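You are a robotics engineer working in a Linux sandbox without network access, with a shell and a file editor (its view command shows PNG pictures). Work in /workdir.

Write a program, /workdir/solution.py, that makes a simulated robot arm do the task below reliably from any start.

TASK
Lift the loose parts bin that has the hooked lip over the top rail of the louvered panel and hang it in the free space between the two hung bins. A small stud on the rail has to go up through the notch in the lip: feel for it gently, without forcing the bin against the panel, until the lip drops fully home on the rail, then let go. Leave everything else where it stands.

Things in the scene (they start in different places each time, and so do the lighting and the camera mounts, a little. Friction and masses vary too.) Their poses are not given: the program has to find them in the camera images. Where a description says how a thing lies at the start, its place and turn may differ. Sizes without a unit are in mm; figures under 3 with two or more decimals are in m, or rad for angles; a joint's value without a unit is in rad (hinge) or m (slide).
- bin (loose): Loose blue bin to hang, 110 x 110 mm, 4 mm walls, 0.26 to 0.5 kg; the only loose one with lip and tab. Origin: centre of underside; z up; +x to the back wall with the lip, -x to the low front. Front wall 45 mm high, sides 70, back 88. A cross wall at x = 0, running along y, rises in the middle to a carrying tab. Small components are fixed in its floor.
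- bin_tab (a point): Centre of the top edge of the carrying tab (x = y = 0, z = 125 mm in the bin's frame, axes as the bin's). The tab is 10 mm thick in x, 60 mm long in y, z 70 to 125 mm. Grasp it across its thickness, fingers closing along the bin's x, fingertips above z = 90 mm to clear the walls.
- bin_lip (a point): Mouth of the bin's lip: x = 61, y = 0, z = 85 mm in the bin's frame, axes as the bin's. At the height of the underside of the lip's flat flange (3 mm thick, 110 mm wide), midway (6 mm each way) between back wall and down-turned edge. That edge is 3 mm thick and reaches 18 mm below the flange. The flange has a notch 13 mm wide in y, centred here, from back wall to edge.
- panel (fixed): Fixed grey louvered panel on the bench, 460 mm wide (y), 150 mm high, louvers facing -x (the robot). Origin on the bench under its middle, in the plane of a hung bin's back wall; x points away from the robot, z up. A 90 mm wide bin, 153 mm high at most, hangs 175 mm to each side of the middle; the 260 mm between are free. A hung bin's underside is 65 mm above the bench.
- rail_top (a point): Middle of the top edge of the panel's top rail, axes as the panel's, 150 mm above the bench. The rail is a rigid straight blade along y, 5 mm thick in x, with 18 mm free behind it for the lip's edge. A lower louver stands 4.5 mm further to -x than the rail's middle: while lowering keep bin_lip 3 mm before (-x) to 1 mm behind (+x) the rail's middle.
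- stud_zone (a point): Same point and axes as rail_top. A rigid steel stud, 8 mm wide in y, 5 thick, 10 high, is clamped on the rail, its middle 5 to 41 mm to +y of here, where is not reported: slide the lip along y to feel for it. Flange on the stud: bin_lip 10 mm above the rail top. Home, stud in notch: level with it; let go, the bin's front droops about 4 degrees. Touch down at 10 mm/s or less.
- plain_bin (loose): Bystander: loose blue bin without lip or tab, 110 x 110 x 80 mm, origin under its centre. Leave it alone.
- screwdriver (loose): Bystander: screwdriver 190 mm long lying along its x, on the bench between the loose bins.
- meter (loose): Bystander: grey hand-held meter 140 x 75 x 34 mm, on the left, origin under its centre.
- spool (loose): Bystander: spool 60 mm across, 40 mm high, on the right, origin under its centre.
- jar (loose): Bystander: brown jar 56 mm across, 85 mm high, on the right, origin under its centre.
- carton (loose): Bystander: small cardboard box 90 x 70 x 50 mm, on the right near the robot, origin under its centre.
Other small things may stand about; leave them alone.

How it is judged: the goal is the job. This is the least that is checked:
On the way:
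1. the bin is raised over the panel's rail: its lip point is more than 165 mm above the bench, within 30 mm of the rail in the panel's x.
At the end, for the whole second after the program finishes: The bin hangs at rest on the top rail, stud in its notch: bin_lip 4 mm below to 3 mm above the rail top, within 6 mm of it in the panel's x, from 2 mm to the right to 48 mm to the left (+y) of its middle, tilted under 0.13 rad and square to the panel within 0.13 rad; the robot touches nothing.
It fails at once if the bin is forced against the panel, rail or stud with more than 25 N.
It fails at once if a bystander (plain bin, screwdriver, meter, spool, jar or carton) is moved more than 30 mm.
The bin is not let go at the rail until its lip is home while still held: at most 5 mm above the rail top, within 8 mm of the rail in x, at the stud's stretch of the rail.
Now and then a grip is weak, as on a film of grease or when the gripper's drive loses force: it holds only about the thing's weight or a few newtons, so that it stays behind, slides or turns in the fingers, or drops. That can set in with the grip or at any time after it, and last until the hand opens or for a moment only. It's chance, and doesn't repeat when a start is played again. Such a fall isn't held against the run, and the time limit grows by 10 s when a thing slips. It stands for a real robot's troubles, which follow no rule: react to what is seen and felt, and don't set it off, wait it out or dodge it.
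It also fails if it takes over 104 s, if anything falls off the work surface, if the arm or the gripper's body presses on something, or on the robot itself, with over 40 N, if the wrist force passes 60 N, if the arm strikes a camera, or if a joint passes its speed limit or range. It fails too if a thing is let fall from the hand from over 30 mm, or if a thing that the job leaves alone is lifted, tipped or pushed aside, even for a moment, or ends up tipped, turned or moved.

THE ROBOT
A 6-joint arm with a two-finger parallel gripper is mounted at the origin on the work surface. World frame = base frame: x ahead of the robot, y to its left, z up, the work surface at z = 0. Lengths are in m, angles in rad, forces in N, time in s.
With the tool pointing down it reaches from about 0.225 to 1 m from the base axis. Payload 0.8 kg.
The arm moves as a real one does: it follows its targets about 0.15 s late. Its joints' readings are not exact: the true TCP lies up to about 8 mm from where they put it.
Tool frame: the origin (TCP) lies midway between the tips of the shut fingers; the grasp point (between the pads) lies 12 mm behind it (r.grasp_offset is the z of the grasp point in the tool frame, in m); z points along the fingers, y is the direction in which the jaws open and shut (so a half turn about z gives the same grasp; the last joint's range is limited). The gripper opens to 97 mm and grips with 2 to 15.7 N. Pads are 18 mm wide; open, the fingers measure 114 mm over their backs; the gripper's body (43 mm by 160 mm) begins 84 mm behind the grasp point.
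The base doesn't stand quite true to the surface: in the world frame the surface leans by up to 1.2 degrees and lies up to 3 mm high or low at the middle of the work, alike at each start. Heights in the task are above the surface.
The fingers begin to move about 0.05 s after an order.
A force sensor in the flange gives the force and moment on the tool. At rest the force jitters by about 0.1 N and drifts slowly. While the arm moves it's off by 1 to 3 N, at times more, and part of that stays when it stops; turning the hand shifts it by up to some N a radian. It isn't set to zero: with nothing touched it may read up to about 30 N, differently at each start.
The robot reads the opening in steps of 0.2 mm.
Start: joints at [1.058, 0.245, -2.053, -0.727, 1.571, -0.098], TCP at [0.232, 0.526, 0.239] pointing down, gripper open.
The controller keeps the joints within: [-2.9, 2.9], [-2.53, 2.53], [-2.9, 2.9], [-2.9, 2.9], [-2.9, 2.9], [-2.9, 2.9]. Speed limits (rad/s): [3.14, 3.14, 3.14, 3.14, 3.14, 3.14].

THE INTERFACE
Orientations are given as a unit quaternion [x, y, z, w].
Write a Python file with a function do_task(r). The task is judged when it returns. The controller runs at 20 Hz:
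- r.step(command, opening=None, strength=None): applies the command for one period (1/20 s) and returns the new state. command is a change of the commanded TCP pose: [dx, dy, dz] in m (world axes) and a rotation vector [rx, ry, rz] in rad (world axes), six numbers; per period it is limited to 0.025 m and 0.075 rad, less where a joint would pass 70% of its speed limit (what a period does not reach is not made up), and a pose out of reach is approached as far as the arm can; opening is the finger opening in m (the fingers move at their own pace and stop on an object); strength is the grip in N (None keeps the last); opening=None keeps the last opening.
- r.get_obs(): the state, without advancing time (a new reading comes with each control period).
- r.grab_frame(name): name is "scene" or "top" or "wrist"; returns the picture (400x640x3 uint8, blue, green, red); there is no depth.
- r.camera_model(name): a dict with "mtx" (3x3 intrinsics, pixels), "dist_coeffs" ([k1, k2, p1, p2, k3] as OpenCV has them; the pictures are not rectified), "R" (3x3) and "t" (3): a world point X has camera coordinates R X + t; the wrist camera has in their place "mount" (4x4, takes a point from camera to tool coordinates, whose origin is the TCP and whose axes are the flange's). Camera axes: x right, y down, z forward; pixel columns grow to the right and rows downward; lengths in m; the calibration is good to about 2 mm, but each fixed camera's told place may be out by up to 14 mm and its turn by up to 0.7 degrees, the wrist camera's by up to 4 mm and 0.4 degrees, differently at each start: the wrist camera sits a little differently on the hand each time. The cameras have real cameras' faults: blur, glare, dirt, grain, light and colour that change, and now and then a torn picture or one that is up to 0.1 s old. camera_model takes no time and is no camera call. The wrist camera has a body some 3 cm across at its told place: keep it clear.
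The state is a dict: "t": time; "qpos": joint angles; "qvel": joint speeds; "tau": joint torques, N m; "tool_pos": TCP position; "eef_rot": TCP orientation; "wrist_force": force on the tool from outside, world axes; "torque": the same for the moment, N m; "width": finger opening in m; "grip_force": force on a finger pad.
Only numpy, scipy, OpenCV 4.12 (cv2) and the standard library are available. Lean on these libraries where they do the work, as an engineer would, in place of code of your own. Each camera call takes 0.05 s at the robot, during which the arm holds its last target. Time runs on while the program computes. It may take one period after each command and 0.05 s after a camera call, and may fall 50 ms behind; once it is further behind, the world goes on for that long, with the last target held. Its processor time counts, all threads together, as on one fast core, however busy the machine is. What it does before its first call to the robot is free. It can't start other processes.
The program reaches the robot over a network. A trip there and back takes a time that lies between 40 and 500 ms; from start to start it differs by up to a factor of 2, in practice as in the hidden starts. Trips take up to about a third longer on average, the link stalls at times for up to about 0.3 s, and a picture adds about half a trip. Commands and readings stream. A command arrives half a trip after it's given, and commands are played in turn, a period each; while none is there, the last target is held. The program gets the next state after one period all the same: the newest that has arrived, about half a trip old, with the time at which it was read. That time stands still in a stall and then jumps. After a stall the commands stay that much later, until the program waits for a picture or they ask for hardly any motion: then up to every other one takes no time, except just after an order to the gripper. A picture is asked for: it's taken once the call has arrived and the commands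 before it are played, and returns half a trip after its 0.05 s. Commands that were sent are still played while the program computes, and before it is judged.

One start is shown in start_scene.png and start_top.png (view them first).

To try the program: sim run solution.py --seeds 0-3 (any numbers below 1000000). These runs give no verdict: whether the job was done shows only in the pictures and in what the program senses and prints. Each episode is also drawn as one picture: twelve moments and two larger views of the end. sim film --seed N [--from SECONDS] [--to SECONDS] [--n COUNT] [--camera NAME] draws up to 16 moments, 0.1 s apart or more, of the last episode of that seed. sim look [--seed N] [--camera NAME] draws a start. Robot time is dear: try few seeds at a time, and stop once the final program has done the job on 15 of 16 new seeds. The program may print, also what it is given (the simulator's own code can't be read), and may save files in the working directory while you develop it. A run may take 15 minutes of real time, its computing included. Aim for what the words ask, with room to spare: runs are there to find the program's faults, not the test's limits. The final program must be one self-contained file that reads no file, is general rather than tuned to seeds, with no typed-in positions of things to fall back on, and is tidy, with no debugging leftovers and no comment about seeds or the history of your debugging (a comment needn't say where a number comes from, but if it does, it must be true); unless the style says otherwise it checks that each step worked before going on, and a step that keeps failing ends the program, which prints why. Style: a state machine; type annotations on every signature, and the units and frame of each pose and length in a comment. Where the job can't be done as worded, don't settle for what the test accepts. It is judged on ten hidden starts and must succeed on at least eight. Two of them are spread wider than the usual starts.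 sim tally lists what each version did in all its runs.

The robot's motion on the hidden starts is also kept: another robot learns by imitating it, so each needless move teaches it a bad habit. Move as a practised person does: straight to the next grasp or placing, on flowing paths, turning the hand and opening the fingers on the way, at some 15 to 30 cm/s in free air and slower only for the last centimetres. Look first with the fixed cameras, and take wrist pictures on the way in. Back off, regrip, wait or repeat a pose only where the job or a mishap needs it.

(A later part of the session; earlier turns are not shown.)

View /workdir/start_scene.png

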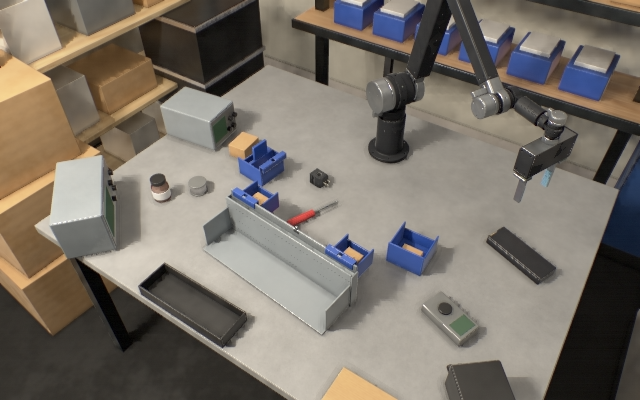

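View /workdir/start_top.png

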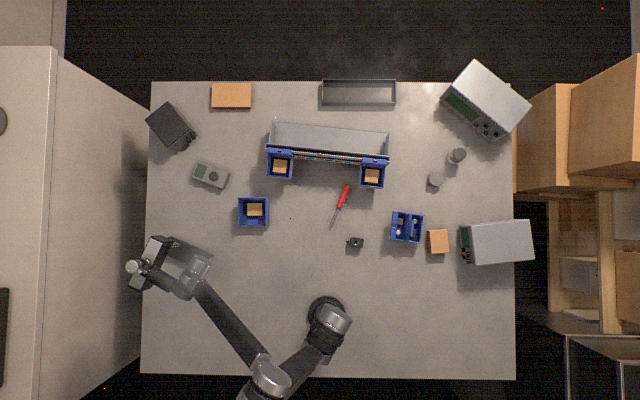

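```bash
cd /workdir; python3 - <<'E'
s=open('solution.py').read()
def rep(a,b):
    global s
    assert s.count(a)==1,(a,s.count(a)); s=s.replace(a,b)
rep('''# The two sides of the dark slot behind the rail: panel-frame x, z and sign of the brightness step.
SLOT_EDGES = ((2.5 * MM, RAIL_Z, -1), (20.5 * MM, 135 * MM, 1))
''','''RAIL_BACK = 2.5 * MM                           # panel frame, x where the dark slot behind the rail begins
PLATE_Z = 135 * MM                             # panel frame, top of the back plate beyond that slot
MAX_LEAN = np.radians(1.2)                     # of the bench in the world frame
''')
s=s.replace("SLOT_EDGES[1][1]","PLATE_Z")
a=s.index('def fit_rail'); b=s.index('def find_stud')
s=s[:a]+'''def fit_rail(sights: Sequence[tuple[View, Array]], guess: Array) -> Optional[Array]:
    """Fit the panel's pose to the rail's back edge in wrist pictures, each with the held bin's pose.

    One picture leaves the rail's height as guessed; two from different places measure it.
    """
    spread = np.array([0.03, 0.008, 0.01, 0.05])  # of the guess: x, z (m), roll, yaw (rad)
    pivot = make_pose((0, 0, RAIL_Z))
    ys, step = np.arange(-110, 128, 2) * MM, 0.4 * MM  # panel frame
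    change = np.zeros(4)

    def pose_for(scaled: Array) -> Array:
        x, z, roll, yaw = scaled * spread
        return guess @ pivot @ make_pose((x, 0, z), (roll, 0, yaw)) @ inverse(pivot)

    for reach in (14, 6):  # steps to each side
        edges, offsets = [], np.arange(-reach - 1, reach + 2) * step
        for view, held in sights:
            grid = lines_along_rail(view, pose_for(change), RAIL_BACK + offsets, RAIL_Z, ys)
            ends = grid[:, [0, -1]]
            grid = grid[np.all(view.is_clear(ends) & ~view.covers(ends, BIN, held), axis=1)]
            if len(grid) < 8:
                return None
            profiles = sample(view.grey, grid)
            index, fall = peak(profiles[:, :-2] - profiles[:, 2:])
            pixels = grid[:, 0] + ((index + 1) / (len(offsets) - 1))[:, None] * (grid[:, -1] - grid[:, 0])
            edges.append((view, pixels[fall > max(0.4 * np.median(fall), 0.5)]))

        def misses(scaled: Array) -> list[Array]:  # mm, for each picture
            return [(view.on_level(pixels, RAIL_Z, pose_for(scaled))[:, 0] - RAIL_BACK) / MM for view, pixels in edges]

        change = least_squares(lambda scaled: np.concatenate([*misses(scaled), 0.3 * scaled]), change,
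                               loss="soft_l1", f_scale=0.4, max_nfev=15).x
    return pose_for(change) if all(np.sum(np.abs(miss) < 0.5) >= 8 for miss in misses(change)) else None


'''+s[b:]
rep('''CROSS_HEIGHT = 42 * MM ''','''ALIGN_X = -14 * MM               # panel frame, lip for the second look at the rail
CROSS_HEIGHT = 44 * MM ''')
rep("SURVEY_X = -55","SURVEY_X = -60")
rep('''  # the top camera's error is alike at the panel
            self.panel = shifted(self.panel, pose[:3, 3] - self.bin[:3, 3])
''','''
            self.correct_panel(pose)
''')
rep('''    def measure_held_bin(''','''    def correct_panel(self, measured: Array) -> None:
        """Carry what the wrist camera saw of the bin over to the panel: the top camera's error, the bench."""
        lean = np.cross((0, 0, 1), measured[:3, 2])
        lean *= min(1.0, MAX_LEAN / (np.linalg.norm(lean) + 1e-9))
        apart = (self.panel[:3, 3] - self.bin[:3, 3]) * (1, 1, 0)
        self.panel = make_pose(measured[:3, 3], lean) @ make_pose(apart, (0, 0, yaw_of(self.panel)))

    def measure_held_bin(''')
rep("self.tool_for_lip(LOWER_X - 1.5 * MM, self.aim_y, CROSS_HEIGHT), NEAR_SPEED)]","self.tool_for_lip(ALIGN_X, self.aim_y, CROSS_HEIGHT), NEAR_SPEED)]")
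rep('''            arm.move([(self.tool_for_lip(LOWER_X, self.aim_y, SLOW_HEIGHT + 2 * MM), 0.06)], blend=0.25)
''','''            arm.move([(self.tool_for_lip(LOWER_X, self.aim_y, SLOW_HEIGHT + 4 * MM), 0.04)], blend=0.25)
''')
rep('''            x, y, _ = self.lip()
            self.creep(*np.clip(0.8 * np.array([LOWER_X - x, self.aim_y - y]), -3 * MM, 3 * MM), -TOUCH_SPEED)
''','''            x, y, height = self.lip()
            drift = np.array([LOWER_X - x, self.aim_y - y]) * (height < SLOW_HEIGHT + 2 * MM)
            self.creep(*np.clip(0.8 * drift, -2 * MM, 2 * MM), -TOUCH_SPEED)
''')
open('solution.py','w').write(s)
E
sed -i 's/for x,z,_ in SLOT_EDGES/for x,z in ((RAIL_BACK,RAIL_Z),(.0205,PLATE_Z))/' /tmp/v.py
cat >> /tmp/v.py <<'E'
def pp(P): return None if P is None else np.r_[P[:3,3]*1000,Rotation.from_matrix(P[:3,:3]).as_euler('ZYX',degrees=True)].round(1)
def events(L):
    for e in L['ev']:
        if e[0]=='fit_bin': print(e[0],e[1],round(e[2][0],2),pp(e[2][1]),'tool in bin',pp(inverse(e[2][1])@view(L,e[1]).tool))
        elif e[0]!='find_stud': print(e[0],e[1],pp(e[2]))
E
bash /tmp/dev.sh 1-2; cd /tmp; python3 v.py 307473:3,4,5 89297:3,4,5;  python3 -c "
from v import *
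for k in (307473,89297): L=load(k);events(L)
trace(L,11.5,30)"
```

View /tmp/a.png

```text
seed 1: ran (12.97 s, 0.28 s of it while the program computed)
  peaks (forces smoothed over 0.04 s; joint_speed as a share of its limit): {'wrist_N': 5.09, 'joint_speed': 0.3}
  printed:
    key 307473
      0.0 s  LOCATE
      0.4 s  APPROACH
      4.8 s  GRASP
      6.3 s  CARRY
    Stopped the rail cannot be made out in the wrist pictures
    shares [1.0, 0.93, 0.94, 0.95] stud []
seed 2: ran (30.28 s, 0.38 s of it while the program computed)
  peaks (forces smoothed over 0.04 s; joint_speed as a share of its limit): {'wrist_N': 32.3, 'joint_speed': 0.46}
  printed:
    key 89297
      0.0 s  LOCATE
      0.5 s  APPROACH
      5.2 s  GRASP
      6.8 s  CARRY
     10.5 s  ALIGN
     11.7 s  LOWER
     13.3 s  CHECK
     15.2 s  lip at x 1.7, y 26.5, 31.7 mm above the rail
     15.2 s  ALIGN
     17.6 s  LOWER
     19.2 s  CHECK
     21.1 s  lip at x 1.5, y 26.3, 30.9 mm above the rail
     21.1 s  ALIGN
     23.5 s  LOWER
     28.5 s  CHECK
     28.9 s  lip at x 0.0, y 26.2, 3.5 mm above the rail
     28.9 s  FEEL
    Stopped feel
    shares [1.0, 0.97, 0.97, 0.96, 0.97, 0.97, 0.97, 0.97] stud [24.6, 26.3, 25.9, 26.0]
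seed 1 drawn, picture: /workdir/pics/film_23_1.png
seed 2 drawn, picture: /workdir/pics/film_23_2.png
2 run
find_panel 1 [673.3  83.2   0.    7.9   0.    0. ]
find_bin 1 [ 385.5 -324.     0.    37.     0.     0. ]
fit_bin 2 1.0 [ 395.2 -338.7  -11.5   38.5   -1.6    1.3] tool in bin [  7.7  22.9 194.8 -91.4  -1.5 178.5]
fit_bin 3 0.93 [561.5  73.8 107.1   7.7  -0.5   1.4] tool in bin [ -2.8  -1.6  97.3 -89.9  -0.2 179.8]
find_slot 3 [680.   68.   -2.    8.9  -0.4   1.1]
fit_rail 3 None
fit_bin 4 0.94 [545.2  72.4 106.4   8.1  -0.1   1. ] tool in bin [  -3.    -1.7   97.6  -90.    -0.1 -179.8]
find_slot 4 [679.3  67.8  -2.    8.9  -0.4   1.1]
fit_rail 4 None
fit_bin 5 0.95 [530.5  66.9 107.1   7.8  -1.2   1.4] tool in bin [ -2.2  -1.6  97.2 -90.1  -0.4 179.4]
find_slot 5 [679.3  67.8  -2.    8.9  -0.4   1.1]
fit_rail 5 None
find_panel 1 [577.4  20.5   0.   -8.    0.    0. ]
find_bin 1 [ 546.1 -330.7    0.    67.     0.     0. ]
fit_bin 2 1.0 [ 524.  -326.7  -12.1   67.1   -1.1    0.8] tool in bin [  9.4 -18.9 196.2 -90.1  -1.  178.9]
fit_bin 3 0.97 [439.1  61.5 105.8  -8.2   0.4   1. ] tool in bin [   0.4   -0.4   97.7  -89.8    0.1 -180. ]
find_slot 3 [554.5  24.6  -5.2  -8.    0.5   1.1]
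fit_rail 3 [554.2  24.6  -4.9  -7.7   0.5   1.1]
fit_bin 4 0.97 [483.   57.3 104.1  -7.6   0.7   1.2] tool in bin [   0.4   -0.4   98.   -89.9    0.  -179.8]
fit_rail 4 [557.1  24.6  -9.8  -7.6   0.5   1.2]
fit_bin 5 0.96 [502.4  56.4  87.9  -7.8   0.4   1. ] tool in bin [   0.6   -0.3   97.8  -89.7    0.4 -179.3]
fit_bin 6 0.97 [484.4  58.3  95.8  -7.5   0.5   1.4] tool in bin [   0.4   -0.4   98.   -89.8    0.1 -179.8]
fit_rail 6 [556.4  24.3  -8.7  -7.7   0.5   1.1]
fit_bin 7 0.97 [502.7  56.3  87.3  -7.8  -0.3   1. ] tool in bin [   0.4   -0.3   97.8  -89.7    0.2 -180. ]
fit_bin 8 0.97 [482.4  57.6  97.3  -7.7   0.9   0.9] tool in bin [  0.5  -0.4  97.6 -89.7   0.3 179.8]
fit_rail 8 [556.5  24.5  -8.8  -7.7   0.5   1.2]
fit_bin 9 0.97 [500.7  56.7  60.1  -7.9  -0.1   0.8] tool in bin [  0.6  -0.3  97.5 -89.5   0.8 179.8]
11.76 LOWER [ 0.1 -0.  -0.1] [-17.4  25.1  47.5] [ -2.7  -1.3 -13.5] [-0.02 -0.14  0.04] 9.8 15.7
11.80 LOWER [ 0.5 -0.  -0.4] [-17.3  25.   47.6] [ -2.9  -1.2 -13.3] [-0.01 -0.12  0.04] 9.8 15.7
11.87 LOWER [ 1.  -0.  -0.9] [-17.3  25.   47.6] [ -2.5  -1.3 -13.4] [-0.01 -0.13  0.02] 9.8 15.7
11.92 LOWER [ 1.4 -0.1 -1.2] [-17.2  25.   47.7] [ -2.8  -1.4 -13.1] [-0.   -0.12  0.04] 9.8 15.7
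11.97 LOWER [ 1.5 -0.1 -1.3] [-17.2  25.   47.7] [ -2.7  -1.4 -13.2] [-0.   -0.12  0.04] 9.8 15.7
12.03 LOWER [ 1.5 -0.1 -1.3] [-17.1  25.   47.8] [ -2.6  -1.6 -13.1] [ 0.01 -0.11  0.02] 9.8 15.7
12.07 LOWER [ 1.5 -0.1 -1.3] [-17.   25.   47.8] [ -2.5  -1.5 -13.4] [ 0.01 -0.1   0.04] 9.8 15.7
12.11 LOWER [ 1.5 -0.1 -1.3] [-16.7  25.   47.5] [ -3.3  -1.  -14. ] [ 0.   -0.13  0.03] 9.8 15.7
12.16 LOWER [ 1.5 -0.1 -1.3] [-16.4  25.   46.7] [ -3.3  -0.7 -13.7] [-0.01 -0.13  0.04] 9.8 15.7
12.21 LOWER [ 1.5 -0.1 -1.3] [-15.5  25.   45.8] [ -2.6  -2.1 -13.7] [-0.   -0.14  0.04] 9.8 15.7
12.27 LOWER [ 1.5 -0.1 -1.3] [-14.2  25.1  44.9] [ -2.7  -2.1 -13.4] [-0.01 -0.13  0.04] 9.8 15.7
12.32 LOWER [ 1.3 -0.1 -1.1] [-12.5  25.2  43.6] [ -2.9  -1.8 -13.3] [ 0.   -0.14  0.05] 9.8 15.7
12.35 LOWER [ 0.9 -0.  -0.7] [-10.7  25.3  42.2] [ -2.6  -1.4 -13. ] [ 0.   -0.14  0.03] 9.8 15.7
12.41 LOWER [ 0.4 -0.  -0.3] [-9.9 25.4 41.6] [ -3.3  -1.4 -13.4] [-0.02 -0.12  0.03] 9.8 15.7
12.47 LOWER [ 0.1 -0.  -0.1] [-8.1 25.5 40.1] [ -3.3  -1.8 -13.4] [ 0.01 -0.14  0.03] 9.8 15.7
12.52 LOWER [-0.   0.  -0.4] [-6.3 25.7 38.6] [ -2.1  -2.2 -13.9] [-0.02 -0.13  0.02] 9.8 15.7
12.57 LOWER [-0.   0.  -0.4] [-4.7 25.8 37.3] [ -2.9  -1.6 -13.8] [ 0.   -0.15  0.04] 9.8 15.7
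12.62 LOWER [-0.   0.  -0.4] [-3.4 25.9 36.2] [ -3.2  -1.9 -13.3] [-0.   -0.16  0.03] 9.8 15.7
12.67 LOWER [-0.   0.  -0.4] [-2.3 26.  35.2] [ -3.2  -2.  -13.1] [ 0.   -0.13  0.05] 9.8 15.7
12.71 LOWER [-0.   0.  -0.4] [-1.5 26.  34.6] [ -3.1  -1.9 -12.6] [ 0.01 -0.15  0.05] 9.8 15.7
12.77 LOWER [-0.   0.  -0.4] [-1.2 26.  34.2] [ -3.   -1.3 -13.1] [ 0.   -0.13  0.06] 9.8 15.7
12.82 LOWER [-0.   0.  -0.4] [-0.8 26.  34. ] [ -3.5  -1.4 -13. ] [-0.01 -0.12  0.03] 9.8 15.7
12.86 LOWER [-0.   0.  -0.4] [-0.6 26.1 33.8] [ -3.5  -1.5 -12.9] [ 0.   -0.13  0.05] 9.8 15.7
12.92 LOWER [-0.   0.  -0.4] [-0.4 26.2 33.8] [ -3.6  -1.8 -13.1] [-0.01 -0.12  0.04] 9.8 15.7
12.97 LOWER [-0.   0.  -0.4] [-0.2 26.2 33.6] [ -3.4  -1.4 -13.4] [-0.01 -0.15  0.03] 9.8 15.7
13.02 LOWER [-0.   0.  -0.4] [ 0.1 26.3 33.4] [ -3.2  -1.4 -13.5] [-0.01 -0.14  0.03] 9.8 15.7
13.05 LOWER [-0.   0.  -0.4] [ 0.3 26.2 33.2] [ -2.7  -1.  -13.6] [-0.01 -0.12  0.02] 9.8 15.7
13.11 LOWER [-0.   0.  -0.4] [ 0.4 26.3 33. ] [ -2.7  -1.7 -13.2] [ 0.   -0.12  0.03] 9.8 15.7
13.17 LOWER [-0.   0.  -0.4] [ 0.7 26.3 32.8] [ -3.3  -1.7 -12.8] [-0.   -0.11  0.05] 9.8 15.7
13.22 LOWER [-0.   0.  -0.4] [ 0.9 26.3 32.5] [ -3.5  -1.7 -13.5] [-0.01 -0.12  0.05] 9.8 15.7
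13.24 LOWER [-0.   0.  -0.4] [ 1.1 26.3 32.2] [ -3.6  -1.5 -13.4] [ 0.01 -0.09  0.03] 9.8 15.7
13.32 LOWER [-0.   0.  -0.4] [ 1.2 26.4 32.1] [-6.8  0.2 -8.4] [0.14 0.65 0.02] 9.8 15.7
13.35 LOWER [-0.1  0.  -0.4] [ 1.5 26.5 31.8] [-9.5  0.2 -5.9] [0.21 1.18 0.03] 9.8 15.7
13.41 CHECK [0. 0. 0.] [ 1.6 26.6 31.8] [-12.2   0.2  -2.4] [0.29 1.7  0.06] 9.8 15.7
13.45 CHECK [0. 0. 0.] [ 1.7 26.7 31.8] [-14.9   0.2   1. ] [0.32 2.09 0.08] 9.8 15.7
13.52 CHECK [0. 0. 0.] [ 1.7 26.7 31.9] [-17.6   0.3   5.1] [0.34 2.62 0.1 ] 9.8 15.8
13.57 CHECK [0. 0. 0.] [ 1.8 26.8 31.9] [-20.2   0.3   8.4] [0.34 3.12 0.13] 10.1 15.8
13.61 CHECK [0. 0. 0.] [ 1.9 26.8 32. ] [-20.9   0.3   9.5] [0.33 3.26 0.12] 10.1 15.8
13.67 CHECK [0. 0. 0.] [ 1.9 26.8 32. ] [-20.7   0.5  10.1] [0.34 3.33 0.14] 10.1 15.8
13.72 CHECK [0. 0. 0.] [ 2.  26.8 32.1] [-20.8   0.4  10.2] [0.33 3.34 0.12] 10.1 15.8
13.76 CHECK [0. 0. 0.] [ 2.  26.8 32.1] [-20.8   0.4  10.1] [0.32 3.34 0.13] 10.1 15.8
13.82 CHECK [0. 0. 0.] [ 2.  26.8 32.1] [-20.8   0.4  10.2] [0.33 3.35 0.13] 10.1 15.8
13.87 CHECK [0. 0. 0.] [ 2.  26.8 32.1] [-20.7   0.5  10. ] [0.33 3.35 0.13] 10.1 15.8
13.92 CHECK [0. 0. 0.] [ 2.  26.8 32.1] [-20.7   0.6  10. ] [0.34 3.35 0.12] 10.1 15.8
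13.97 CHECK [0. 0. 0.] [ 2.  26.8 32.1] [-20.8   0.5  10.2] [0.34 3.35 0.12] 10.1 15.8
14.01 CHECK [0. 0. 0.] [ 2.  26.8 32.1] [-20.9   0.4   9.9] [0.34 3.34 0.11] 10.1 15.8
14.07 CHECK [0. 0. 0.] [ 2.  26.8 32.1] [-20.8   0.4  10. ] [0.34 3.35 0.12] 10.1 15.8
14.12 CHECK [0. 0. 0.] [ 2.  26.8 32.1] [-20.9   0.5   9.8] [0.33 3.34 0.12] 10.1 15.8
14.17 CHECK [0. 0. 0.] [ 2.  26.8 32.1] [-20.8   0.4  10. ] [0.35 3.36 0.11] 10.1 15.8
14.20 CHECK [0. 0. 0.] [ 2.  26.8 32.1] [-20.8   0.4   9.9] [0.32 3.33 0.12] 10.1 15.8
14.26 CHECK [0. 0. 0.] [ 2.  26.8 32.1] [-20.7   0.4  10. ] [0.33 3.35 0.12] 10.1 15.8
14.32 CHECK [0. 0. 0.] [ 2.  26.8 32.1] [-20.8   0.7  10.1] [0.32 3.34 0.13] 10.1 15.8
14.37 CHECK [0. 0. 0.] [ 2.  26.8 32.1] [-20.8   0.6   9.9] [0.34 3.34 0.14] 10.1 15.8
14.41 CHECK [0. 0. 0.] [ 2.  26.8 32.1] [-20.6   0.4  10. ] [0.34 3.36 0.12] 10.1 15.8
14.46 CHECK [0. 0. 0.] [ 2.  26.8 32.1] [-20.8   0.7  10.1] [0.34 3.34 0.12] 10.1 15.8
14.52 CHECK [0. 0. 0.] [ 2.  26.8 32.1] [-20.8   0.5   9.8] [0.35 3.34 0.12] 10.1 15.8
14.56 CHECK [0. 0. 0.] [ 2.  26.8 32.1] [-20.6   0.4   9.9] [0.33 3.34 0.12] 10.1 15.8
14.62 CHECK [0. 0. 0.] [ 2.  26.8 32.1] [-20.9   0.6  10. ] [0.33 3.34 0.11] 10.1 15.8
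14.66 CHECK [0. 0. 0.] [ 2.  26.8 32.1] [-20.6   0.7  10. ] [0.35 3.36 0.13] 10.1 15.8
14.72 CHECK [0. 0. 0.] [ 2.  26.8 32.1] [-20.5   0.5   9.9] [0.34 3.35 0.12] 10.1 15.8
14.77 CHECK [0. 0. 0.] [ 2.  26.8 32.1] [-20.7   0.5   9.9] [0.34 3.35 0.11] 10.1 15.8
14.81 CHECK [0. 0. 0.] [ 2.  26.8 32.1] [-20.8   0.6   9.8] [0.32 3.36 0.11] 10.1 15.8
14.86 CHECK [0. 0. 0.] [ 2.  26.8 32.1] [-20.9   0.7   9.9] [0.34 3.35 0.11] 10.1 15.8
15.21 ALIGN [-0.  -0.   0.1] [ 1.7 26.5 31.7] [-20.7   0.6  10. ] [0.34 3.36 0.14] 10.1 15.8
15.28 ALIGN [-0.1 -0.   0.4] [ 1.6 26.5 31.7] [-20.9   0.6   9.9] [0.33 3.34 0.12] 10.1 15.8
15.32 ALIGN [-0.2 -0.   1. ] [ 1.6 26.5 31.7] [-20.9   0.6  10. ] [0.34 3.37 0.12] 10.1 15.8
15.37 ALIGN [-0.5 -0.   1.8] [ 1.7 26.5 31.7] [-20.8   0.6  10. ] [0.34 3.34 0.12] 10.1 15.8
15.42 ALIGN [-1.1  0.1  2.3] [ 1.7 26.5 31.7] [-20.8   0.6   9.9] [0.33 3.35 0.12] 10.1 15.8
15.47 ALIGN [-2.   0.2  2.4] [ 1.7 26.5 31.7] [-20.8   0.6  10.1] [0.35 3.35 0.12] 10.1 15.8
15.52 ALIGN [-2.8  0.3  2. ] [ 1.6 26.5 31.7] [-20.9   0.5  10.2] [0.34 3.36 0.1 ] 10.1 15.8
15.57 ALIGN [-3.   0.3  1.3] [ 1.7 26.5 31.7] [-20.7   0.7  10.8] [0.28 3.29 0.11] 10.1 15.8
15.62 ALIGN [-2.7  0.3  0.7] [ 1.6 26.5 31.7] [-9.9  0.5 -1.8] [0.19 1.22 0.01] 9.8 15.7
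15.67 ALIGN [-1.9  0.2  0.2] [ 1.  26.4 31.3] [ -1.8  -1.1 -12.1] [-0.16 -0.29  0.04] 9.8 15.7
15.72 ALIGN [-0.9  0.1  0. ] [ 0.2 26.2 31.3] [ -2.2  -1.4 -13.7] [-0.01 -0.17  0.03] 9.8 15.7
15.75 ALIGN [-0.3  0.   0. ] [-2.1 26.  31.9] [ -3.3  -0.8 -13.6] [-0.05 -0.17  0.03] 9.8 15.7
15.81 ALIGN [-0.  0.  0.] [-3.5 25.9 32.5] [ -2.7  -0.3 -13.6] [ 0.03 -0.11  0.03] 9.8 15.7
15.85 ALIGN [0. 0. 0.] [-7.  25.8 34.4] [ -3.1  -0.8 -12.5] [-0.03 -0.1   0.03] 9.8 15.7
15.92 ALIGN [0. 0. 0.] [-9.6 25.5 35.7] [ -3.3  -0.3 -13. ] [-0.01 -0.07  0.03] 9.8 15.7
15.97 ALIGN [0. 0. 0.] [-12.8  25.3  37.4] [ -2.5  -1.9 -12.9] [-0.01 -0.06  0.03] 9.8 15.7
16.01 ALIGN [0. 0. 0.] [-14.4  25.1  38.2] [ -3.1  -2.  -12.6] [-0.01 -0.08  0.04] 9.8 15.7
16.05 ALIGN [0. 0. 0.] [-15.3  25.   38.5] [ -3.3  -1.4 -12.8] [-0.01 -0.1   0.03] 9.8 15.7
16.11 ALIGN [0. 0. 0.] [-15.7  25.   38.7] [ -3.4  -1.3 -13. ] [-0.02 -0.11  0.03] 9.8 15.7
16.16 ALIGN [0. 0. 0.] [-16.   25.   38.9] [ -3.   -1.2 -13.3] [-0.02 -0.14  0.03] 9.8 15.7
16.20 ALIGN [0. 0. 0.] [-16.2  24.9  38.9] [ -2.7  -1.2 -13.1] [-0.02 -0.1   0.02] 9.8 15.7
16.24 ALIGN [0. 0. 0.] [-16.2  25.   38.9] [ -2.4  -1.6 -13.4] [ 0.   -0.12  0.03] 9.8 15.7
16.32 ALIGN [0. 0. 0.] [-16.3  24.9  38.9] [ -2.5  -1.4 -13.4] [-0.01 -0.12  0.02] 9.8 15.7
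16.37 ALIGN [0. 0. 0.] [-16.4  24.9  38.9] [ -2.5  -1.5 -13.4] [-0.01 -0.12  0.02] 9.8 15.7
16.42 ALIGN [0. 0. 0.] [-16.4  24.9  38.9] [ -2.4  -1.4 -13.4] [-0.01 -0.14  0.04] 9.8 15.7
16.47 ALIGN [0. 0. 0.] [-16.4  25.   39. ] [ -2.4  -1.5 -13.6] [-0.01 -0.12  0.02] 9.8 15.7
16.52 ALIGN [0. 0. 0.] [-16.5  24.9  39. ] [ -2.2  -1.4 -13.5] [-0.02 -0.12  0.01] 9.8 15.7
16.56 ALIGN [0. 0. 0.] [-16.5  24.9  39. ] [ -2.3  -1.3 -13.4] [-0.02 -0.12  0.04] 9.8 15.7
16.62 ALIGN [0. 0. 0.] [-16.5  24.9  39. ] [ -2.7  -1.2 -13.7] [-0.01 -0.14  0.03] 9.8 15.7
16.66 ALIGN [0. 0. 0.] [-16.5  24.9  39.1] [ -2.1  -1.2 -13.5] [-0.01 -0.12  0.02] 9.8 15.7
16.72 ALIGN [0. 0. 0.] [-16.5  24.9  39.1] [ -2.3  -1.3 -13.5] [-0.01 -0.12  0.02] 9.8 15.7
16.77 ALIGN [0. 0. 0.] [-16.5  24.9  39.1] [ -2.2  -1.3 -13.6] [-0.01 -0.12  0.03] 9.8 15.7
16.79 ALIGN [0. 0. 0.] [-16.5  24.9  39.1] [ -2.3  -1.5 -13.6] [-0.02 -0.13  0.04] 9.8 15.7
16.79 ALIGN [0. 0. 0.] [-16.5  24.9  39.1] [ -2.3  -1.5 -13.6] [-0.02 -0.13  0.04] 9.8 15.7
16.79 ALIGN [0. 0. 0.] [-16.5  24.9  39.1] [ -2.3  -1.5 -13.6] [-0.02 -0.13  0.04] 9.8 15.7
16.95 ALIGN [0. 0. 0.] [-16.5  24.9  39.1] [ -2.4  -1.5 -13.7] [-0.02 -0.12  0.04] 9.8 15.7
17.01 ALIGN [0. 0. 0.] [-16.6  24.9  39.1] [ -2.5  -1.4 -13.6] [-0.01 -0.11  0.03] 9.8 15.7
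17.07 ALIGN [0. 0. 0.] [-16.5  24.9  39.1] [ -2.4  -1.3 -13.8] [-0.   -0.12  0.03] 9.8 15.7
17.09 ALIGN [0. 0. 0.] [-16.6  24.9  39.1] [ -2.5  -1.6 -13.6] [ 0.   -0.12  0.04] 9.8 15.7
17.16 ALIGN [0. 0. 0.] [-16.5  24.9  39.1] [ -2.4  -1.5 -13.6] [-0.   -0.13  0.03] 9.8 15.7
17.19 ALIGN [0. 0. 0.] [-16.6  24.9  39.1] [ -2.4  -1.5 -13.6] [-0.02 -0.13  0.04] 9.8 15.7
17.27 ALIGN [0. 0. 0.] [-16.6  24.9  39. ] [ -2.5  -1.5 -13.8] [-0.01 -0.13  0.03] 9.8 15.7
17.30 ALIGN [0. 0. 0.] [-16.6  24.9  39. ] [ -2.5  -1.6 -13.6] [-0.06 -0.13  0.04] 9.8 15.7
17.65 LOWER [ 0.2 -0.  -0. ] [-15.8  25.8  38.4] [ -2.4  -1.6 -14. ] [-0.02 -0.14  0.03] 9.8 15.7
17.70 LOWER [ 0.6 -0.1 -0.2] [-15.8  25.8  38.4] [ -2.5  -1.5 -14.3] [-0.02 -0.13  0.03] 9.8 15.7
17.75 LOWER [ 1.3 -0.1 -0.4] [-15.8  25.8  38.4] [ -2.6  -1.4 -14.2] [-0.   -0.13  0.03] 9.8 15.7
17.79 LOWER [ 1.7 -0.2 -0.5] [-15.8  25.8  38.4] [ -2.6  -1.6 -13.9] [-0.01 -0.12  0.03] 9.8 15.7
17.85 LOWER [ 1.9 -0.2 -0.6] [-15.8  25.8  38.4] [ -2.5  -1.6 -14. ] [-0.03 -0.14  0.04] 9.8 15.7
17.90 LOWER [ 1.9 -0.2 -0.6] [-15.8  25.8  38.4] [ -2.7  -1.3 -14. ] [-0.01 -0.14  0.03] 9.8 15.7
17.95 LOWER [ 1.9 -0.2 -0.6] [-15.8  25.8  38.4] [ -2.7  -1.6 -14. ] [-0.02 -0.14  0.02] 9.8 15.7
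17.99 LOWER [ 1.9 -0.2 -0.6] [-15.8  25.8  38.4] [ -2.7  -1.5 -13.9] [-0.02 -0.13  0.03] 9.8 15.7
18.04 LOWER [ 1.6 -0.2 -0.5] [-15.8  25.8  38.4] [ -2.8  -1.8 -13.2] [-0.02 -0.12  0.04] 9.8 15.7
18.09 LOWER [ 1.1 -0.1 -0.3] [-15.8  25.8  38.3] [ -3.5  -1.2 -13.4] [-0.01 -0.01  0.03] 9.8 15.7
18.15 LOWER [ 0.5 -0.1 -0.2] [-15.4  25.8  37.6] [ -2.9  -1.3 -14. ] [-0.01 -0.07  0.04] 9.8 15.7
18.18 LOWER [ 0.1 -0.  -0. ] [-13.6  26.   36.7] [ -2.7  -1.1 -13. ] [ 0.02 -0.12  0.02] 9.8 15.7
18.25 LOWER [-0.   0.  -0.4] [-12.   26.   36.2] [ -3.   -0.9 -12.9] [-0.02 -0.09  0.04] 9.8 15.7
18.29 LOWER [-0.   0.  -0.4] [-8.5 26.  35.4] [ -2.8  -1.  -13.4] [ 0.   -0.18  0.02] 9.8 15.7
18.34 LOWER [-0.   0.  -0.4] [-6.5 26.1 34.9] [ -2.1  -1.5 -13.7] [-0.02 -0.18  0.01] 9.8 15.7
18.39 LOWER [-0.   0.  -0.4] [-4.5 26.2 34.5] [ -2.9  -1.4 -13.6] [-0.01 -0.16  0.01] 9.8 15.7
18.44 LOWER [-0.   0.  -0.4] [-3.2 26.2 34.1] [ -3.4  -1.2 -12.9] [-0.01 -0.15  0.04] 9.8 15.7
18.48 LOWER [-0.   0.  -0.4] [-2.4 26.2 33.8] [ -3.2  -1.1 -13.5] [-0.   -0.14  0.04] 9.8 15.7
18.54 LOWER [-0.   0.  -0.4] [-2.  26.2 33.5] [ -3.3  -1.2 -13.8] [-0.   -0.13  0.03] 9.8 15.7
18.60 LOWER [-0.   0.  -0.4] [-1.7 26.2 33.2] [ -3.2  -1.  -14. ] [-0.03 -0.14  0.03] 9.8 15.7
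18.65 LOWER [-0.   0.  -0.4] [-1.5 26.2 32.9] [ -3.1  -1.4 -13.4] [ 0.01 -0.13  0.04] 9.8 15.7
18.69 LOWER [-0.   0.  -0.4] [-1.2 26.2 32.7] [ -2.7  -1.8 -12.9] [-0.   -0.12  0.03] 9.8 15.7
< truncated lines 192-217 >
...HECK [0. 0. 0.] [ 1.5 26.5 30.5] [-15.4  -0.1   8.3] [0.13 1.97 0.03] 9.8 15.7
20.02 CHECK [0. 0. 0.] [ 1.5 26.5 30.5] [-15.4  -0.1   8.5] [0.11 1.95 0.04] 9.8 15.7
20.10 CHECK [0. 0. 0.] [ 1.5 26.5 30.5] [-15.4  -0.2   8.2] [0.12 1.96 0.04] 9.8 15.7
20.15 CHECK [0. 0. 0.] [ 1.5 26.5 30.5] [-15.3  -0.2   8.1] [0.12 1.95 0.02] 9.8 15.7
20.20 CHECK [0. 0. 0.] [ 1.5 26.5 30.6] [-15.4  -0.2   8.3] [0.11 1.96 0.02] 9.8 15.7
20.25 CHECK [0. 0. 0.] [ 1.5 26.5 30.5] [-15.3  -0.2   8.4] [0.12 1.96 0.02] 9.8 15.7
20.30 CHECK [0. 0. 0.] [ 1.5 26.5 30.5] [-15.5  -0.3   8.3] [0.11 1.95 0.02] 9.8 15.7
20.35 CHECK [0. 0. 0.] [ 1.5 26.5 30.5] [-15.5  -0.2   8.3] [0.13 1.96 0.02] 9.8 15.7
20.40 CHECK [0. 0. 0.] [ 1.5 26.5 30.5] [-15.4  -0.1   8.4] [0.13 1.96 0.03] 9.8 15.7
20.45 CHECK [0. 0. 0.] [ 1.5 26.5 30.5] [-15.5  -0.2   8.2] [0.1  1.97 0.02] 9.8 15.7
20.48 CHECK [0. 0. 0.] [ 1.5 26.5 30.5] [-15.3  -0.2   8.2] [0.13 1.95 0.01] 9.8 15.7
20.55 CHECK [0. 0. 0.] [ 1.5 26.5 30.5] [-15.5  -0.3   8.2] [0.12 1.98 0.02] 9.8 15.7
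20.60 CHECK [0. 0. 0.] [ 1.5 26.5 30.5] [-15.5  -0.2   8.2] [0.11 1.95 0.03] 9.8 15.7
20.65 CHECK [0. 0. 0.] [ 1.5 26.5 30.5] [-15.5  -0.3   8.2] [0.12 1.95 0.03] 9.8 15.7
20.70 CHECK [0. 0. 0.] [ 1.5 26.5 30.5] [-15.5  -0.2   8.2] [0.11 1.95 0.02] 9.8 15.7
20.75 CHECK [0. 0. 0.] [ 1.5 26.5 30.5] [-15.5  -0.2   8.1] [0.11 1.96 0.03] 9.8 15.7
21.10 ALIGN [-0.  -0.   0.1] [ 1.5 26.3 30.9] [-15.3  -0.1   8.2] [0.11 1.96 0.02] 9.8 15.7
21.14 ALIGN [-0.1 -0.   0.4] [ 1.5 26.3 30.9] [-15.4  -0.1   8. ] [0.12 1.95 0.02] 9.8 15.7
21.19 ALIGN [-0.2 -0.   1.1] [ 1.5 26.3 30.9] [-15.4  -0.2   8.1] [0.11 1.97 0.03] 9.8 15.7
21.25 ALIGN [-0.3  0.   1.8] [ 1.5 26.3 30.9] [-15.4  -0.3   8.2] [0.12 1.95 0.03] 9.8 15.7
21.30 ALIGN [-0.7  0.   2.5] [ 1.5 26.3 30.9] [-15.6  -0.1   8.2] [0.13 1.97 0.03] 9.8 15.7
21.35 ALIGN [-1.5  0.1  2.7] [ 1.5 26.3 30.9] [-15.4  -0.2   8.3] [0.11 1.96 0.03] 9.8 15.7
21.39 ALIGN [-2.3  0.2  2.4] [ 1.5 26.3 30.9] [-15.5  -0.2   8.2] [0.12 1.95 0.03] 9.8 15.7
21.44 ALIGN [-2.9  0.3  1.7] [ 1.5 26.3 30.9] [-13.9  -0.2   8.5] [0.19 1.54 0.02] 9.8 15.7
21.50 ALIGN [-2.8  0.3  0.9] [ 1.2 26.3 30.6] [-5.7  0.9 -0.1] [0.31 0.08 0.05] 10.1 16.0
21.55 ALIGN [-2.3  0.2  0.4] [-0.2 26.2 29.4] [-0.7 -1.6 -9.2] [-0.07 -0.89  0.05] 10.5 16.4
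21.60 ALIGN [-1.4  0.1  0.1] [-2.1 25.7 28.5] [  0.4  -2.2 -13. ] [-0.13 -0.99  0.03] 10.1 15.8
21.62 ALIGN [-0.5  0.1  0. ] [-4.3 25.5 28.6] [ 13.   -4.2 -17.9] [-0.44 -3.11  0.06] 9.8 15.7
21.69 ALIGN [-0.1  0.   0. ] [-4.7 25.3 29.2] [ -2.7  -1.4 -13.8] [ 0.03 -0.25  0.06] 9.8 15.7
21.73 ALIGN [0. 0. 0.] [-8.2 25.1 31.7] [ -3.6  -2.1 -12.7] [-0.12 -0.04  0.05] 9.8 15.7
21.80 ALIGN [0. 0. 0.] [-9.5 24.9 33.2] [ -2.5  -1.7 -13.7] [-0.05 -0.15  0.04] 9.8 15.7
21.85 ALIGN [0. 0. 0.] [-12.4  24.7  36. ] [ -3.   -2.6 -13.9] [-0.01 -0.14  0.05] 9.8 15.7
21.91 ALIGN [0. 0. 0.] [-14.1  24.6  37.1] [ -2.8  -2.2 -13.1] [-0.01 -0.11  0.04] 9.8 15.7
21.94 ALIGN [0. 0. 0.] [-15.6  24.5  37.8] [ -2.6  -2.4 -13.2] [-0.   -0.12  0.03] 9.8 15.7
21.99 ALIGN [0. 0. 0.] [-16.1  24.5  38. ] [ -2.4  -2.1 -13.7] [-0.01 -0.13  0.04] 9.8 15.7
22.05 ALIGN [0. 0. 0.] [-16.5  24.5  38.3] [ -2.2  -2.3 -13.9] [ 0.   -0.15  0.05] 9.8 15.7
22.10 ALIGN [0. 0. 0.] [-16.7  24.5  38.5] [ -2.3  -1.9 -13.7] [-0.01 -0.15  0.04] 9.8 15.7
22.14 ALIGN [0. 0. 0.] [-16.7  24.6  38.6] [ -2.5  -1.6 -13.6] [-0.   -0.15  0.03] 9.8 15.7
22.19 ALIGN [0. 0. 0.] [-16.7  24.6  38.7] [ -2.6  -1.3 -13.6] [ 0.   -0.15  0.01] 9.8 15.7
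22.25 ALIGN [0. 0. 0.] [-16.8  24.6  38.8] [ -2.4  -1.5 -13.5] [ 0.   -0.15  0.03] 9.8 15.7
22.30 ALIGN [0. 0. 0.] [-16.8  24.6  38.8] [ -2.3  -1.3 -13.4] [-0.02 -0.14  0.03] 9.8 15.7
22.33 ALIGN [0. 0. 0.] [-16.8  24.6  38.9] [ -2.3  -1.5 -13.5] [ 0.01 -0.14  0.04] 9.8 15.7
22.38 ALIGN [0. 0. 0.] [-16.8  24.6  38.9] [ -2.3  -1.7 -13.6] [ 0.   -0.15  0.04] 9.8 15.7
22.43 ALIGN [0. 0. 0.] [-16.8  24.6  39. ] [ -2.5  -1.8 -13.5] [ 0.01 -0.14  0.03] 9.8 15.7
22.47 ALIGN [0. 0. 0.] [-16.8  24.6  39. ] [ -2.4  -1.8 -13.8] [-0.   -0.15  0.03] 9.8 15.7
22.55 ALIGN [0. 0. 0.] [-16.8  24.7  39. ] [ -2.4  -2.  -13.8] [-0.02 -0.16  0.03] 9.8 15.7
22.59 ALIGN [0. 0. 0.] [-16.8  24.6  39.1] [ -2.5  -1.9 -13.7] [-0.01 -0.16  0.03] 9.8 15.7
22.64 ALIGN [0. 0. 0.] [-16.9  24.7  39. ] [ -2.6  -1.9 -13.5] [-0.01 -0.14  0.05] 9.8 15.7
22.68 ALIGN [0. 0. 0.] [-16.9  24.6  39.1] [ -2.4  -2.1 -13.7] [ 0.   -0.14  0.04] 9.8 15.7
22.74 ALIGN [0. 0. 0.] [-16.9  24.7  39.1] [ -2.6  -2.1 -13.6] [-0.   -0.13  0.04] 9.8 15.7
22.80 ALIGN [0. 0. 0.] [-16.9  24.7  39. ] [ -2.7  -2.  -13.5] [-0.02 -0.14  0.01] 9.8 15.7
22.84 ALIGN [0. 0. 0.] [-16.9  24.8  39.1] [ -2.7  -1.6 -13.7] [ 0.01 -0.15  0.02] 9.8 15.7
22.90 ALIGN [0. 0. 0.] [-16.9  24.9  39.1] [ -2.7  -1.4 -13.5] [ 0.02 -0.14  0.02] 9.8 15.7
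22.95 ALIGN [0. 0. 0.] [-17.   25.1  39.1] [ -2.3  -1.3 -13.5] [-0.01 -0.14  0.03] 9.8 15.7
23.00 ALIGN [0. 0. 0.] [-17.   25.2  39.1] [ -2.8  -1.5 -13.2] [-0.01 -0.15  0.03] 9.8 15.7
23.04 ALIGN [0. 0. 0.] [-17.   25.2  39. ] [ -2.6  -1.3 -13.3] [ 0.   -0.15  0.05] 9.8 15.7
23.08 ALIGN [0. 0. 0.] [-17.   25.2  39.1] [ -2.6  -1.4 -13.4] [-0.02 -0.15  0.03] 9.8 15.7
23.15 ALIGN [0. 0. 0.] [-17.   25.2  39. ] [ -2.8  -1.6 -13.1] [-0.01 -0.13  0.05] 9.8 15.7
23.18 ALIGN [0. 0. 0.] [-17.   25.3  39.1] [ -2.7  -1.3 -13.3] [-0.   -0.15  0.03] 9.8 15.7
23.54 LOWER [ 0.2 -0.  -0.1] [-17.1  25.4  39.6] [ -2.9  -1.5 -13.1] [-0.   -0.16  0.03] 9.8 15.7
23.59 LOWER [ 0.6 -0.1 -0.2] [-17.1  25.4  39.5] [ -2.6  -1.4 -13. ] [-0.   -0.13  0.03] 9.8 15.7
23.64 LOWER [ 1.2 -0.1 -0.5] [-17.1  25.4  39.5] [ -2.8  -1.5 -13.3] [ 0.01 -0.14  0.04] 9.8 15.7
23.69 LOWER [ 1.7 -0.2 -0.7] [-17.1  25.4  39.5] [ -3.   -1.5 -13.1] [-0.   -0.14  0.04] 9.8 15.7
23.73 LOWER [ 1.9 -0.2 -0.7] [-17.1  25.4  39.6] [ -3.1  -1.5 -13.3] [-0.01 -0.14  0.03] 9.8 15.7
23.78 LOWER [ 1.9 -0.2 -0.7] [-17.1  25.4  39.6] [ -2.9  -1.5 -13.1] [-0.01 -0.16  0.04] 9.8 15.7
23.84 LOWER [ 1.9 -0.2 -0.7] [-17.1  25.4  39.6] [ -2.9  -1.7 -13. ] [-0.03 -0.15  0.03] 9.8 15.7
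23.89 LOWER [ 1.9 -0.2 -0.7] [-17.1  25.4  39.6] [ -2.7  -1.3 -12.8] [ 0.01 -0.12  0.04] 9.8 15.7
23.94 LOWER [ 1.8 -0.2 -0.7] [-17.1  25.5  39.5] [ -3.1  -1.6 -12.9] [-0.02 -0.1   0.04] 9.8 15.7
23.99 LOWER [ 1.5 -0.2 -0.6] [-16.9  25.6  39.5] [ -3.3  -1.2 -13.6] [-0.01 -0.11  0.03] 9.8 15.7
24.04 LOWER [ 1.  -0.1 -0.4] [-16.2  25.8  38.6] [ -3.7  -1.7 -13.7] [-0.02 -0.07  0.04] 9.8 15.7
24.06 LOWER [ 0.4 -0.  -0.2] [-15.   26.1  37.3] [ -3.3  -1.8 -12.7] [-0.   -0.07  0.05] 9.8 15.7
24.13 LOWER [ 0.1 -0.  -0. ] [-14.4  26.2  37. ] [ -2.3  -1.5 -12.8] [ 0.   -0.14  0.03] 9.8 15.7
24.18 LOWER [-0.   0.  -0.4] [-10.7  26.8  36. ] [ -2.5  -0.8 -13. ] [-0.01 -0.16  0.03] 9.8 15.7
24.24 LOWER [-0.   0.  -0.4] [-8.6 27.2 35.5] [ -3.   -1.2 -13.1] [-0.01 -0.19  0.04] 9.8 15.7
24.24 LOWER [-0.   0.  -0.4] [-5.7 27.7 34.7] [ -3.   -1.2 -13.1] [-0.01 -0.19  0.04] 9.8 15.7
24.34 LOWER [-0.   0.  -0.4] [-5.7 27.7 34.7] [ -3.4  -2.  -13.3] [-0.02 -0.15  0.06] 9.8 15.7
24.39 LOWER [-0.   0.  -0.4] [-3.1 27.8 33.8] [ -2.9  -1.9 -13.5] [-0.01 -0.17  0.03] 9.8 15.7
24.44 LOWER [-0.   0.  -0.4] [-2.4 27.5 33.6] [ -2.8  -1.5 -13.5] [-0.   -0.15  0.04] 9.8 15.7
24.48 LOWER [-0.   0.  -0.4] [-2.  27.1 33.5] [ -3.2  -1.3 -13.2] [-0.03 -0.13  0.02] 9.8 15.7
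24.53 LOWER [-0.   0.  -0.4] [-1.8 26.8 33.3] [ -3.3  -1.6 -13.1] [-0.01 -0.14  0.04] 9.8 15.7
24.57 LOWER [-0.   0.  -0.4] [-1.5 26.6 33.2] [ -2.8  -1.7 -12.9] [-0.   -0.13  0.05] 9.8 15.7
24.64 LOWER [-0.   0.  -0.4] [-1.3 26.4 33. ] [ -2.9  -1.9 -12.7] [-0.01 -0.12  0.04] 9.8 15.7
24.69 LOWER [-0.   0.  -0.4] [-0.9 26.2 32.7] [ -3.   -2.1 -13.2] [-0.   -0.14  0.04] 9.8 15.7
24.74 LOWER [-0.   0.  -0.4] [-0.7 26.1 32.5] [ -3.4  -1.7 -13.2] [-0.03 -0.14  0.04] 9.8 15.7
24.78 LOWER [-0.   0.  -0.4] [-0.4 26.  32.3] [ -3.4  -1.4 -13.1] [ 0.02 -0.13  0.03] 9.8 15.7
24.83 LOWER [-0.   0.  -0.4] [-0.2 26.  32. ] [ -3.4  -1.5 -13.1] [-0.01 -0.13  0.04] 9.8 15.7
24.88 LOWER [-0.   0.  -0.4] [ 0.  26.  31.8] [ -3.   -1.5 -12.7] [-0.01 -0.12  0.03] 9.8 15.7
24.93 LOWER [-0.1  0.  -0.4] [ 0.2 26.  31.6] [ -3.2  -1.5 -12.9] [ 0.01 -0.02  0.01] 9.8 15.7
24.98 LOWER [-0.1  0.  -0.4] [ 0.4 26.  31.4] [ -3.7  -1.6 -12.8] [0.01 0.11 0.  ] 9.8 15.7
25.02 LOWER [-0.1  0.  -0.4] [ 0.5 26.  31. ] [ -4.2  -1.3 -13.5] [ 0.03  0.24 -0.02] 9.8 15.7
25.06 LOWER [-0.1  0.  -0.4] [ 0.6 26.  30.7] [ -4.8  -1.2 -13.5] [ 0.04  0.33 -0.03] 9.8 15.7
25.06 LOWER [-0.1  0.  -0.4] [ 0.7 26.1 30.5] [ -4.8  -1.2 -13.5] [ 0.04  0.33 -0.03] 9.8 15.7
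25.18 LOWER [-0.1  0.  -0.4] [ 0.7 26.1 30.5] [ -4.8  -1.  -13.8] [ 0.07  0.46 -0.06] 9.8 15.8
25.22 LOWER [-0.1  0.  -0.4] [ 0.9 26.  29.7] [ -4.4  -1.  -13.7] [ 0.03  0.3  -0.03] 9.8 15.7
25.28 LOWER [-0.1  0.  -0.4] [ 0.6 26.  29.2] [ -4.   -1.1 -14. ] [-0.01  0.1  -0.  ] 9.8 15.7
25.33 LOWER [-0.1  0.  -0.4] [ 0.4 26.  28.6] [ -3.4  -1.4 -14. ] [-0.   -0.    0.01] 9.8 15.7
25.39 LOWER [-0.1  0.  -0.4] [ 0.3 25.9 28.2] [ -3.3  -1.4 -13.6] [-0.01 -0.12  0.03] 9.8 15.7
25.43 LOWER [-0.   0.  -0.4] [ 0.2 25.9 27.9] [ -3.5  -1.2 -13.3] [-0.02 -0.16  0.03] 9.8 15.7
25.48 LOWER [-0.   0.  -0.4] [ 0.1 25.9 27.5] [ -3.9  -1.5 -12.8] [-0.01 -0.14  0.04] 9.8 15.7
25.54 LOWER [-0.   0.  -0.4] [-0.1 25.9 27.1] [ -3.4  -1.8 -12.5] [-0.01 -0.13  0.04] 9.8 15.7
25.58 LOWER [-0.   0.  -0.4] [-0.5 25.8 26.3] [ -2.6  -1.5 -12.9] [-0.01 -0.12  0.04] 9.8 15.7
25.64 LOWER [-0.   0.  -0.4] [-0.8 25.8 25.8] [ -3.1  -1.3 -12.9] [-0.01 -0.13  0.03] 9.8 15.7
25.68 LOWER [ 0.   0.  -0.4] [-1.  25.7 25.2] [ -3.1  -1.7 -13.3] [-0.   -0.13  0.03] 9.8 15.7
25.73 LOWER [ 0.   0.  -0.4] [-1.2 25.7 24.8] [ -3.4  -1.4 -13.7] [-0.02 -0.15  0.04] 9.8 15.7
25.79 LOWER [ 0.   0.  -0.4] [-1.3 25.7 24.4] [ -2.9  -1.5 -13.3] [-0.02 -0.12  0.04] 9.8 15.7
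25.84 LOWER [ 0.   0.  -0.4] [-1.4 25.6 23.8] [ -2.7  -1.3 -13.3] [-0.01 -0.13  0.04] 9.8 15.7
25.89 LOWER [ 0.   0.  -0.4] [-1.5 25.6 23.3] [ -2.4  -1.4 -13.1] [-0.01 -0.12  0.03] 9.8 15.7
25.93 LOWER [ 0.   0.  -0.4] [-1.6 25.6 22.9] [ -1.9  -1.6 -12.9] [-0.01 -0.11  0.04] 9.8 15.7
25.99 LOWER [ 0.   0.  -0.4] [-1.6 25.6 22.7] [ -2.2  -1.5 -13.2] [-0.   -0.12  0.  ] 9.8 15.7
26.02 LOWER [ 0.   0.  -0.4] [-1.6 25.6 22.1] [ -2.2  -1.2 -12.8] [-0.02 -0.11  0.03] 9.8 15.7
26.09 LOWER [ 0.   0.  -0.4] [-1.6 25.6 21.8] [ -2.4  -1.8 -13. ] [-0.   -0.13  0.03] 9.8 15.7
26.13 LOWER [ 0.   0.  -0.4] [-1.7 25.5 21.3] [ -2.5  -1.7 -13.2] [ 0.   -0.13  0.04] 9.8 15.7
26.18 LOWER [ 0.   0.  -0.4] [-1.7 25.5 20.9] [ -3.1  -2.  -13. ] [-0.01 -0.14  0.05] 9.8 15.7
26.23 LOWER [ 0.   0.  -0.4] [-1.6 25.5 20.5] [ -3.   -1.9 -13. ] [-0.01 -0.14  0.04] 9.8 15.7
26.29 LOWER [ 0.   0.  -0.4] [-1.6 25.5 20.1] [ -3.4  -1.8 -13.9] [-0.01 -0.14  0.04] 9.8 15.7
26.34 LOWER [ 0.   0.  -0.4] [-1.6 25.5 19.7] [ -3.4  -1.9 -13.8] [-0.02 -0.15  0.07] 9.8 15.7
26.37 LOWER [ 0.   0.  -0.4] [-1.6 25.5 19.2] [ -3.6  -1.7 -13.9] [-0.   -0.12  0.05] 9.8 15.7
26.37 LOWER [ 0.   0.  -0.4] [-1.6 25.5 19. ] [ -3.6  -1.7 -13.9] [-0.   -0.12  0.05] 9.8 15.7
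26.37 LOWER [ 0.   0.  -0.4] [-1.6 25.5 19. ] [ -3.6  -1.7 -13.9] [-0.   -0.12  0.05] 9.8 15.7
26.54 LOWER [ 0.   0.  -0.4] [-1.6 25.5 19. ] [ -3.5  -2.5 -13.9] [-0.   -0.15  0.06] 9.8 15.7
26.57 LOWER [ 0.   0.  -0.4] [-1.4 25.5 17.6] [ -3.2  -2.6 -13.9] [-0.01 -0.14  0.05] 9.8 15.7
26.64 LOWER [ 0.   0.  -0.4] [-1.4 25.5 17.4] [ -3.2  -2.7 -13.4] [-0.01 -0.15  0.06] 9.8 15.7
26.69 LOWER [ 0.   0.  -0.4] [-1.4 25.5 16.8] [ -3.3  -2.4 -13.2] [ 0.   -0.13  0.05] 9.8 15.7
26.74 LOWER [ 0.   0.  -0.4] [-1.4 25.4 16.5] [ -3.3  -2.7 -13.2] [-0.   -0.14  0.06] 9.8 15.7
26.79 LOWER [ 0.   0.  -0.4] [-1.4 25.4 16.3] [ -3.4  -2.2 -12.6] [-0.02 -0.13  0.04] 9.8 15.7
26.84 LOWER [ 0.   0.  -0.4] [-1.3 25.5 16. ] [ -3.4  -2.2 -12.4] [-0.02 -0.13  0.03] 9.8 15.7
26.88 LOWER [ 0.   0.  -0.4] [-1.3 25.4 15.7] [ -3.4  -2.2 -12.8] [-0.   -0.13  0.06] 9.8 15.7
26.94 LOWER [ 0.   0.  -0.4] [-1.3 25.4 15.4] [ -3.4  -1.7 -13. ] [-0.   -0.13  0.03] 9.8 15.7
27.00 LOWER [ 0.   0.  -0.4] [-1.3 25.4 14.8] [ -3.5  -1.3 -13.6] [-0.02 -0.15  0.02] 9.8 15.7
27.01 LOWER [ 0.   0.  -0.4] [-1.2 25.4 14.4] [ -3.3  -1.4 -13.4] [ 0.   -0.14  0.03] 9.8 15.7
27.09 LOWER [ 0.   0.  -0.4] [-1.2 25.4 14.3] [ -3.3  -1.7 -13.5] [-0.02 -0.13  0.04] 9.8 15.7
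27.13 LOWER [ 0.   0.  -0.4] [-1.2 25.3 13.6] [ -3.1  -1.6 -13.6] [-0.01 -0.13  0.03] 9.8 15.7
27.18 LOWER [ 0.   0.  -0.4] [-1.2 25.3 13.3] [ -3.1  -1.3 -13.4] [-0.01 -0.15  0.03] 9.8 15.7
27.23 LOWER [ 0.   0.  -0.4] [-1.2 25.3 12.9] [ -2.5  -1.6 -13.6] [ 0.01 -0.13  0.03] 9.8 15.7
27.28 LOWER [ 0.   0.  -0.4] [-1.1 25.3 12.6] [ -3.1  -1.5 -13.4] [-0.01 -0.13  0.05] 9.8 15.7
27.32 LOWER [ 0.   0.  -0.4] [-1.1 25.3 12.1] [ -3.5  -1.4 -13.2] [-0.02 -0.15  0.02] 9.8 15.7
27.38 LOWER [ 0.   0.  -0.4] [-1.1 25.3 11.8] [ -3.6  -1.2 -13.6] [-0.06 -0.13  0.01] 9.8 15.7
27.43 LOWER [ 0.   0.  -0.4] [-1.1 25.4 11.3] [ -3.6  -2.1 -12.8] [ 0.02 -0.13  0.05] 9.8 15.7
27.48 LOWER [ 0.   0.  -0.4] [-1.1 25.6 10.9] [ -3.1  -2.4 -13.2] [ 0.01 -0.12  0.05] 9.8 15.7
27.54 LOWER [ 0.   0.  -0.4] [-1.2 25.9 10.5] [ -3.   -1.8 -13. ] [-0.01 -0.12  0.04] 9.8 15.7
27.58 LOWER [ 0.   0.  -0.4] [-1.2 26.1 10. ] [ -3.   -1.9 -13.6] [-0.01 -0.13  0.03] 9.8 15.7
27.64 LOWER [ 0.  -0.  -0.4] [-1.2 26.2  9.7] [ -2.8  -1.6 -12.9] [ 0.   -0.12  0.02] 9.8 15.7
27.69 LOWER [ 0.  -0.  -0.4] [-1.3 26.3  9.2] [ -2.7  -1.  -13.1] [ 0.   -0.12  0.02] 9.8 15.7
27.74 LOWER [ 0.  -0.  -0.4] [-1.2 26.4  8.8] [ -2.7  -0.6 -13. ] [-0.03 -0.13  0.02] 9.8 15.7
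27.78 LOWER [ 0.  -0.  -0.4] [-1.2 26.4  8.4] [ -2.7  -1.4 -12.8] [-0.03 -0.13  0.04] 9.8 15.7
27.83 LOWER [ 0.  -0.  -0.4] [-1.2 26.5  8.1] [ -3.4  -1.9 -13.2] [-0.01 -0.13  0.04] 9.8 15.7
27.87 LOWER [ 0.  -0.  -0.4] [-1.2 26.5  7.7] [ -3.1  -1.5 -13.1] [-0.01 -0.14  0.04] 9.8 15.7
27.92 LOWER [ 0.  -0.  -0.4] [-1.2 26.5  7.4] [ -3.2  -1.5 -13.3] [-0.02 -0.14  0.04] 9.8 15.7
27.99 LOWER [ 0.  -0.  -0.4] [-1.2 26.5  7. ] [ -2.6  -1.1 -13.3] [-0.02 -0.14  0.03] 9.8 15.7
28.04 LOWER [ 0.  -0.  -0.4] [-1.2 26.5  6.4] [ -2.6  -1.4 -13.7] [-0.02 -0.14  0.01] 9.8 15.7
28.09 LOWER [ 0.  -0.  -0.4] [-1.2 26.5  6. ] [ -2.7  -0.9 -13.7] [-0.01 -0.14  0.04] 9.8 15.7
28.13 LOWER [ 0.  -0.  -0.4] [-1.2 26.5  5.6] [ -2.6  -1.2 -13.2] [-0.01 -0.12  0.03] 9.8 15.7
28.18 LOWER [ 0.  -0.  -0.4] [-1.2 26.5  5.3] [ -2.9  -1.3 -12.9] [-0.01 -0.13  0.04] 9.8 15.7
28.23 LOWER [ 0.  -0.  -0.4] [-1.2 26.5  4.9] [ -2.7  -1.4 -12.7] [-0.01 -0.13  0.04] 9.8 15.7
28.28 LOWER [ 0.  -0.  -0.4] [-1.2 26.5  4.5] [ -3.3  -1.8 -13.1] [-0.02 -0.13  0.02] 9.8 15.7
28.34 LOWER [ 0.  -0.  -0.4] [-1.2 26.5  4.1] [ -3.   -1.4 -12.1] [-0.02 -0.16  0.02] 9.8 15.7
28.36 LOWER [-0.  -0.  -0.4] [-1.1 26.4  3.7] [ -3.2  -1.5 -11.7] [-0.08 -0.14  0.03] 9.8 15.7
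28.44 LOWER [-0.  -0.  -0.4] [-1.  26.3  3.6] [ -3.   -1.3 -11. ] [-0.14 -0.16  0.  ] 9.8 15.7
28.49 LOWER [-0.  -0.  -0.4] [-0.5 26.3  3.5] [ -3.5  -1.1 -10.1] [-0.15 -0.16  0.01] 9.8 15.7
28.53 CHECK [0. 0. 0.] [-0.4 26.4  3.3] [-5.  -1.  -6.7] [-0.08  0.13 -0.02] 9.8 15.7
```

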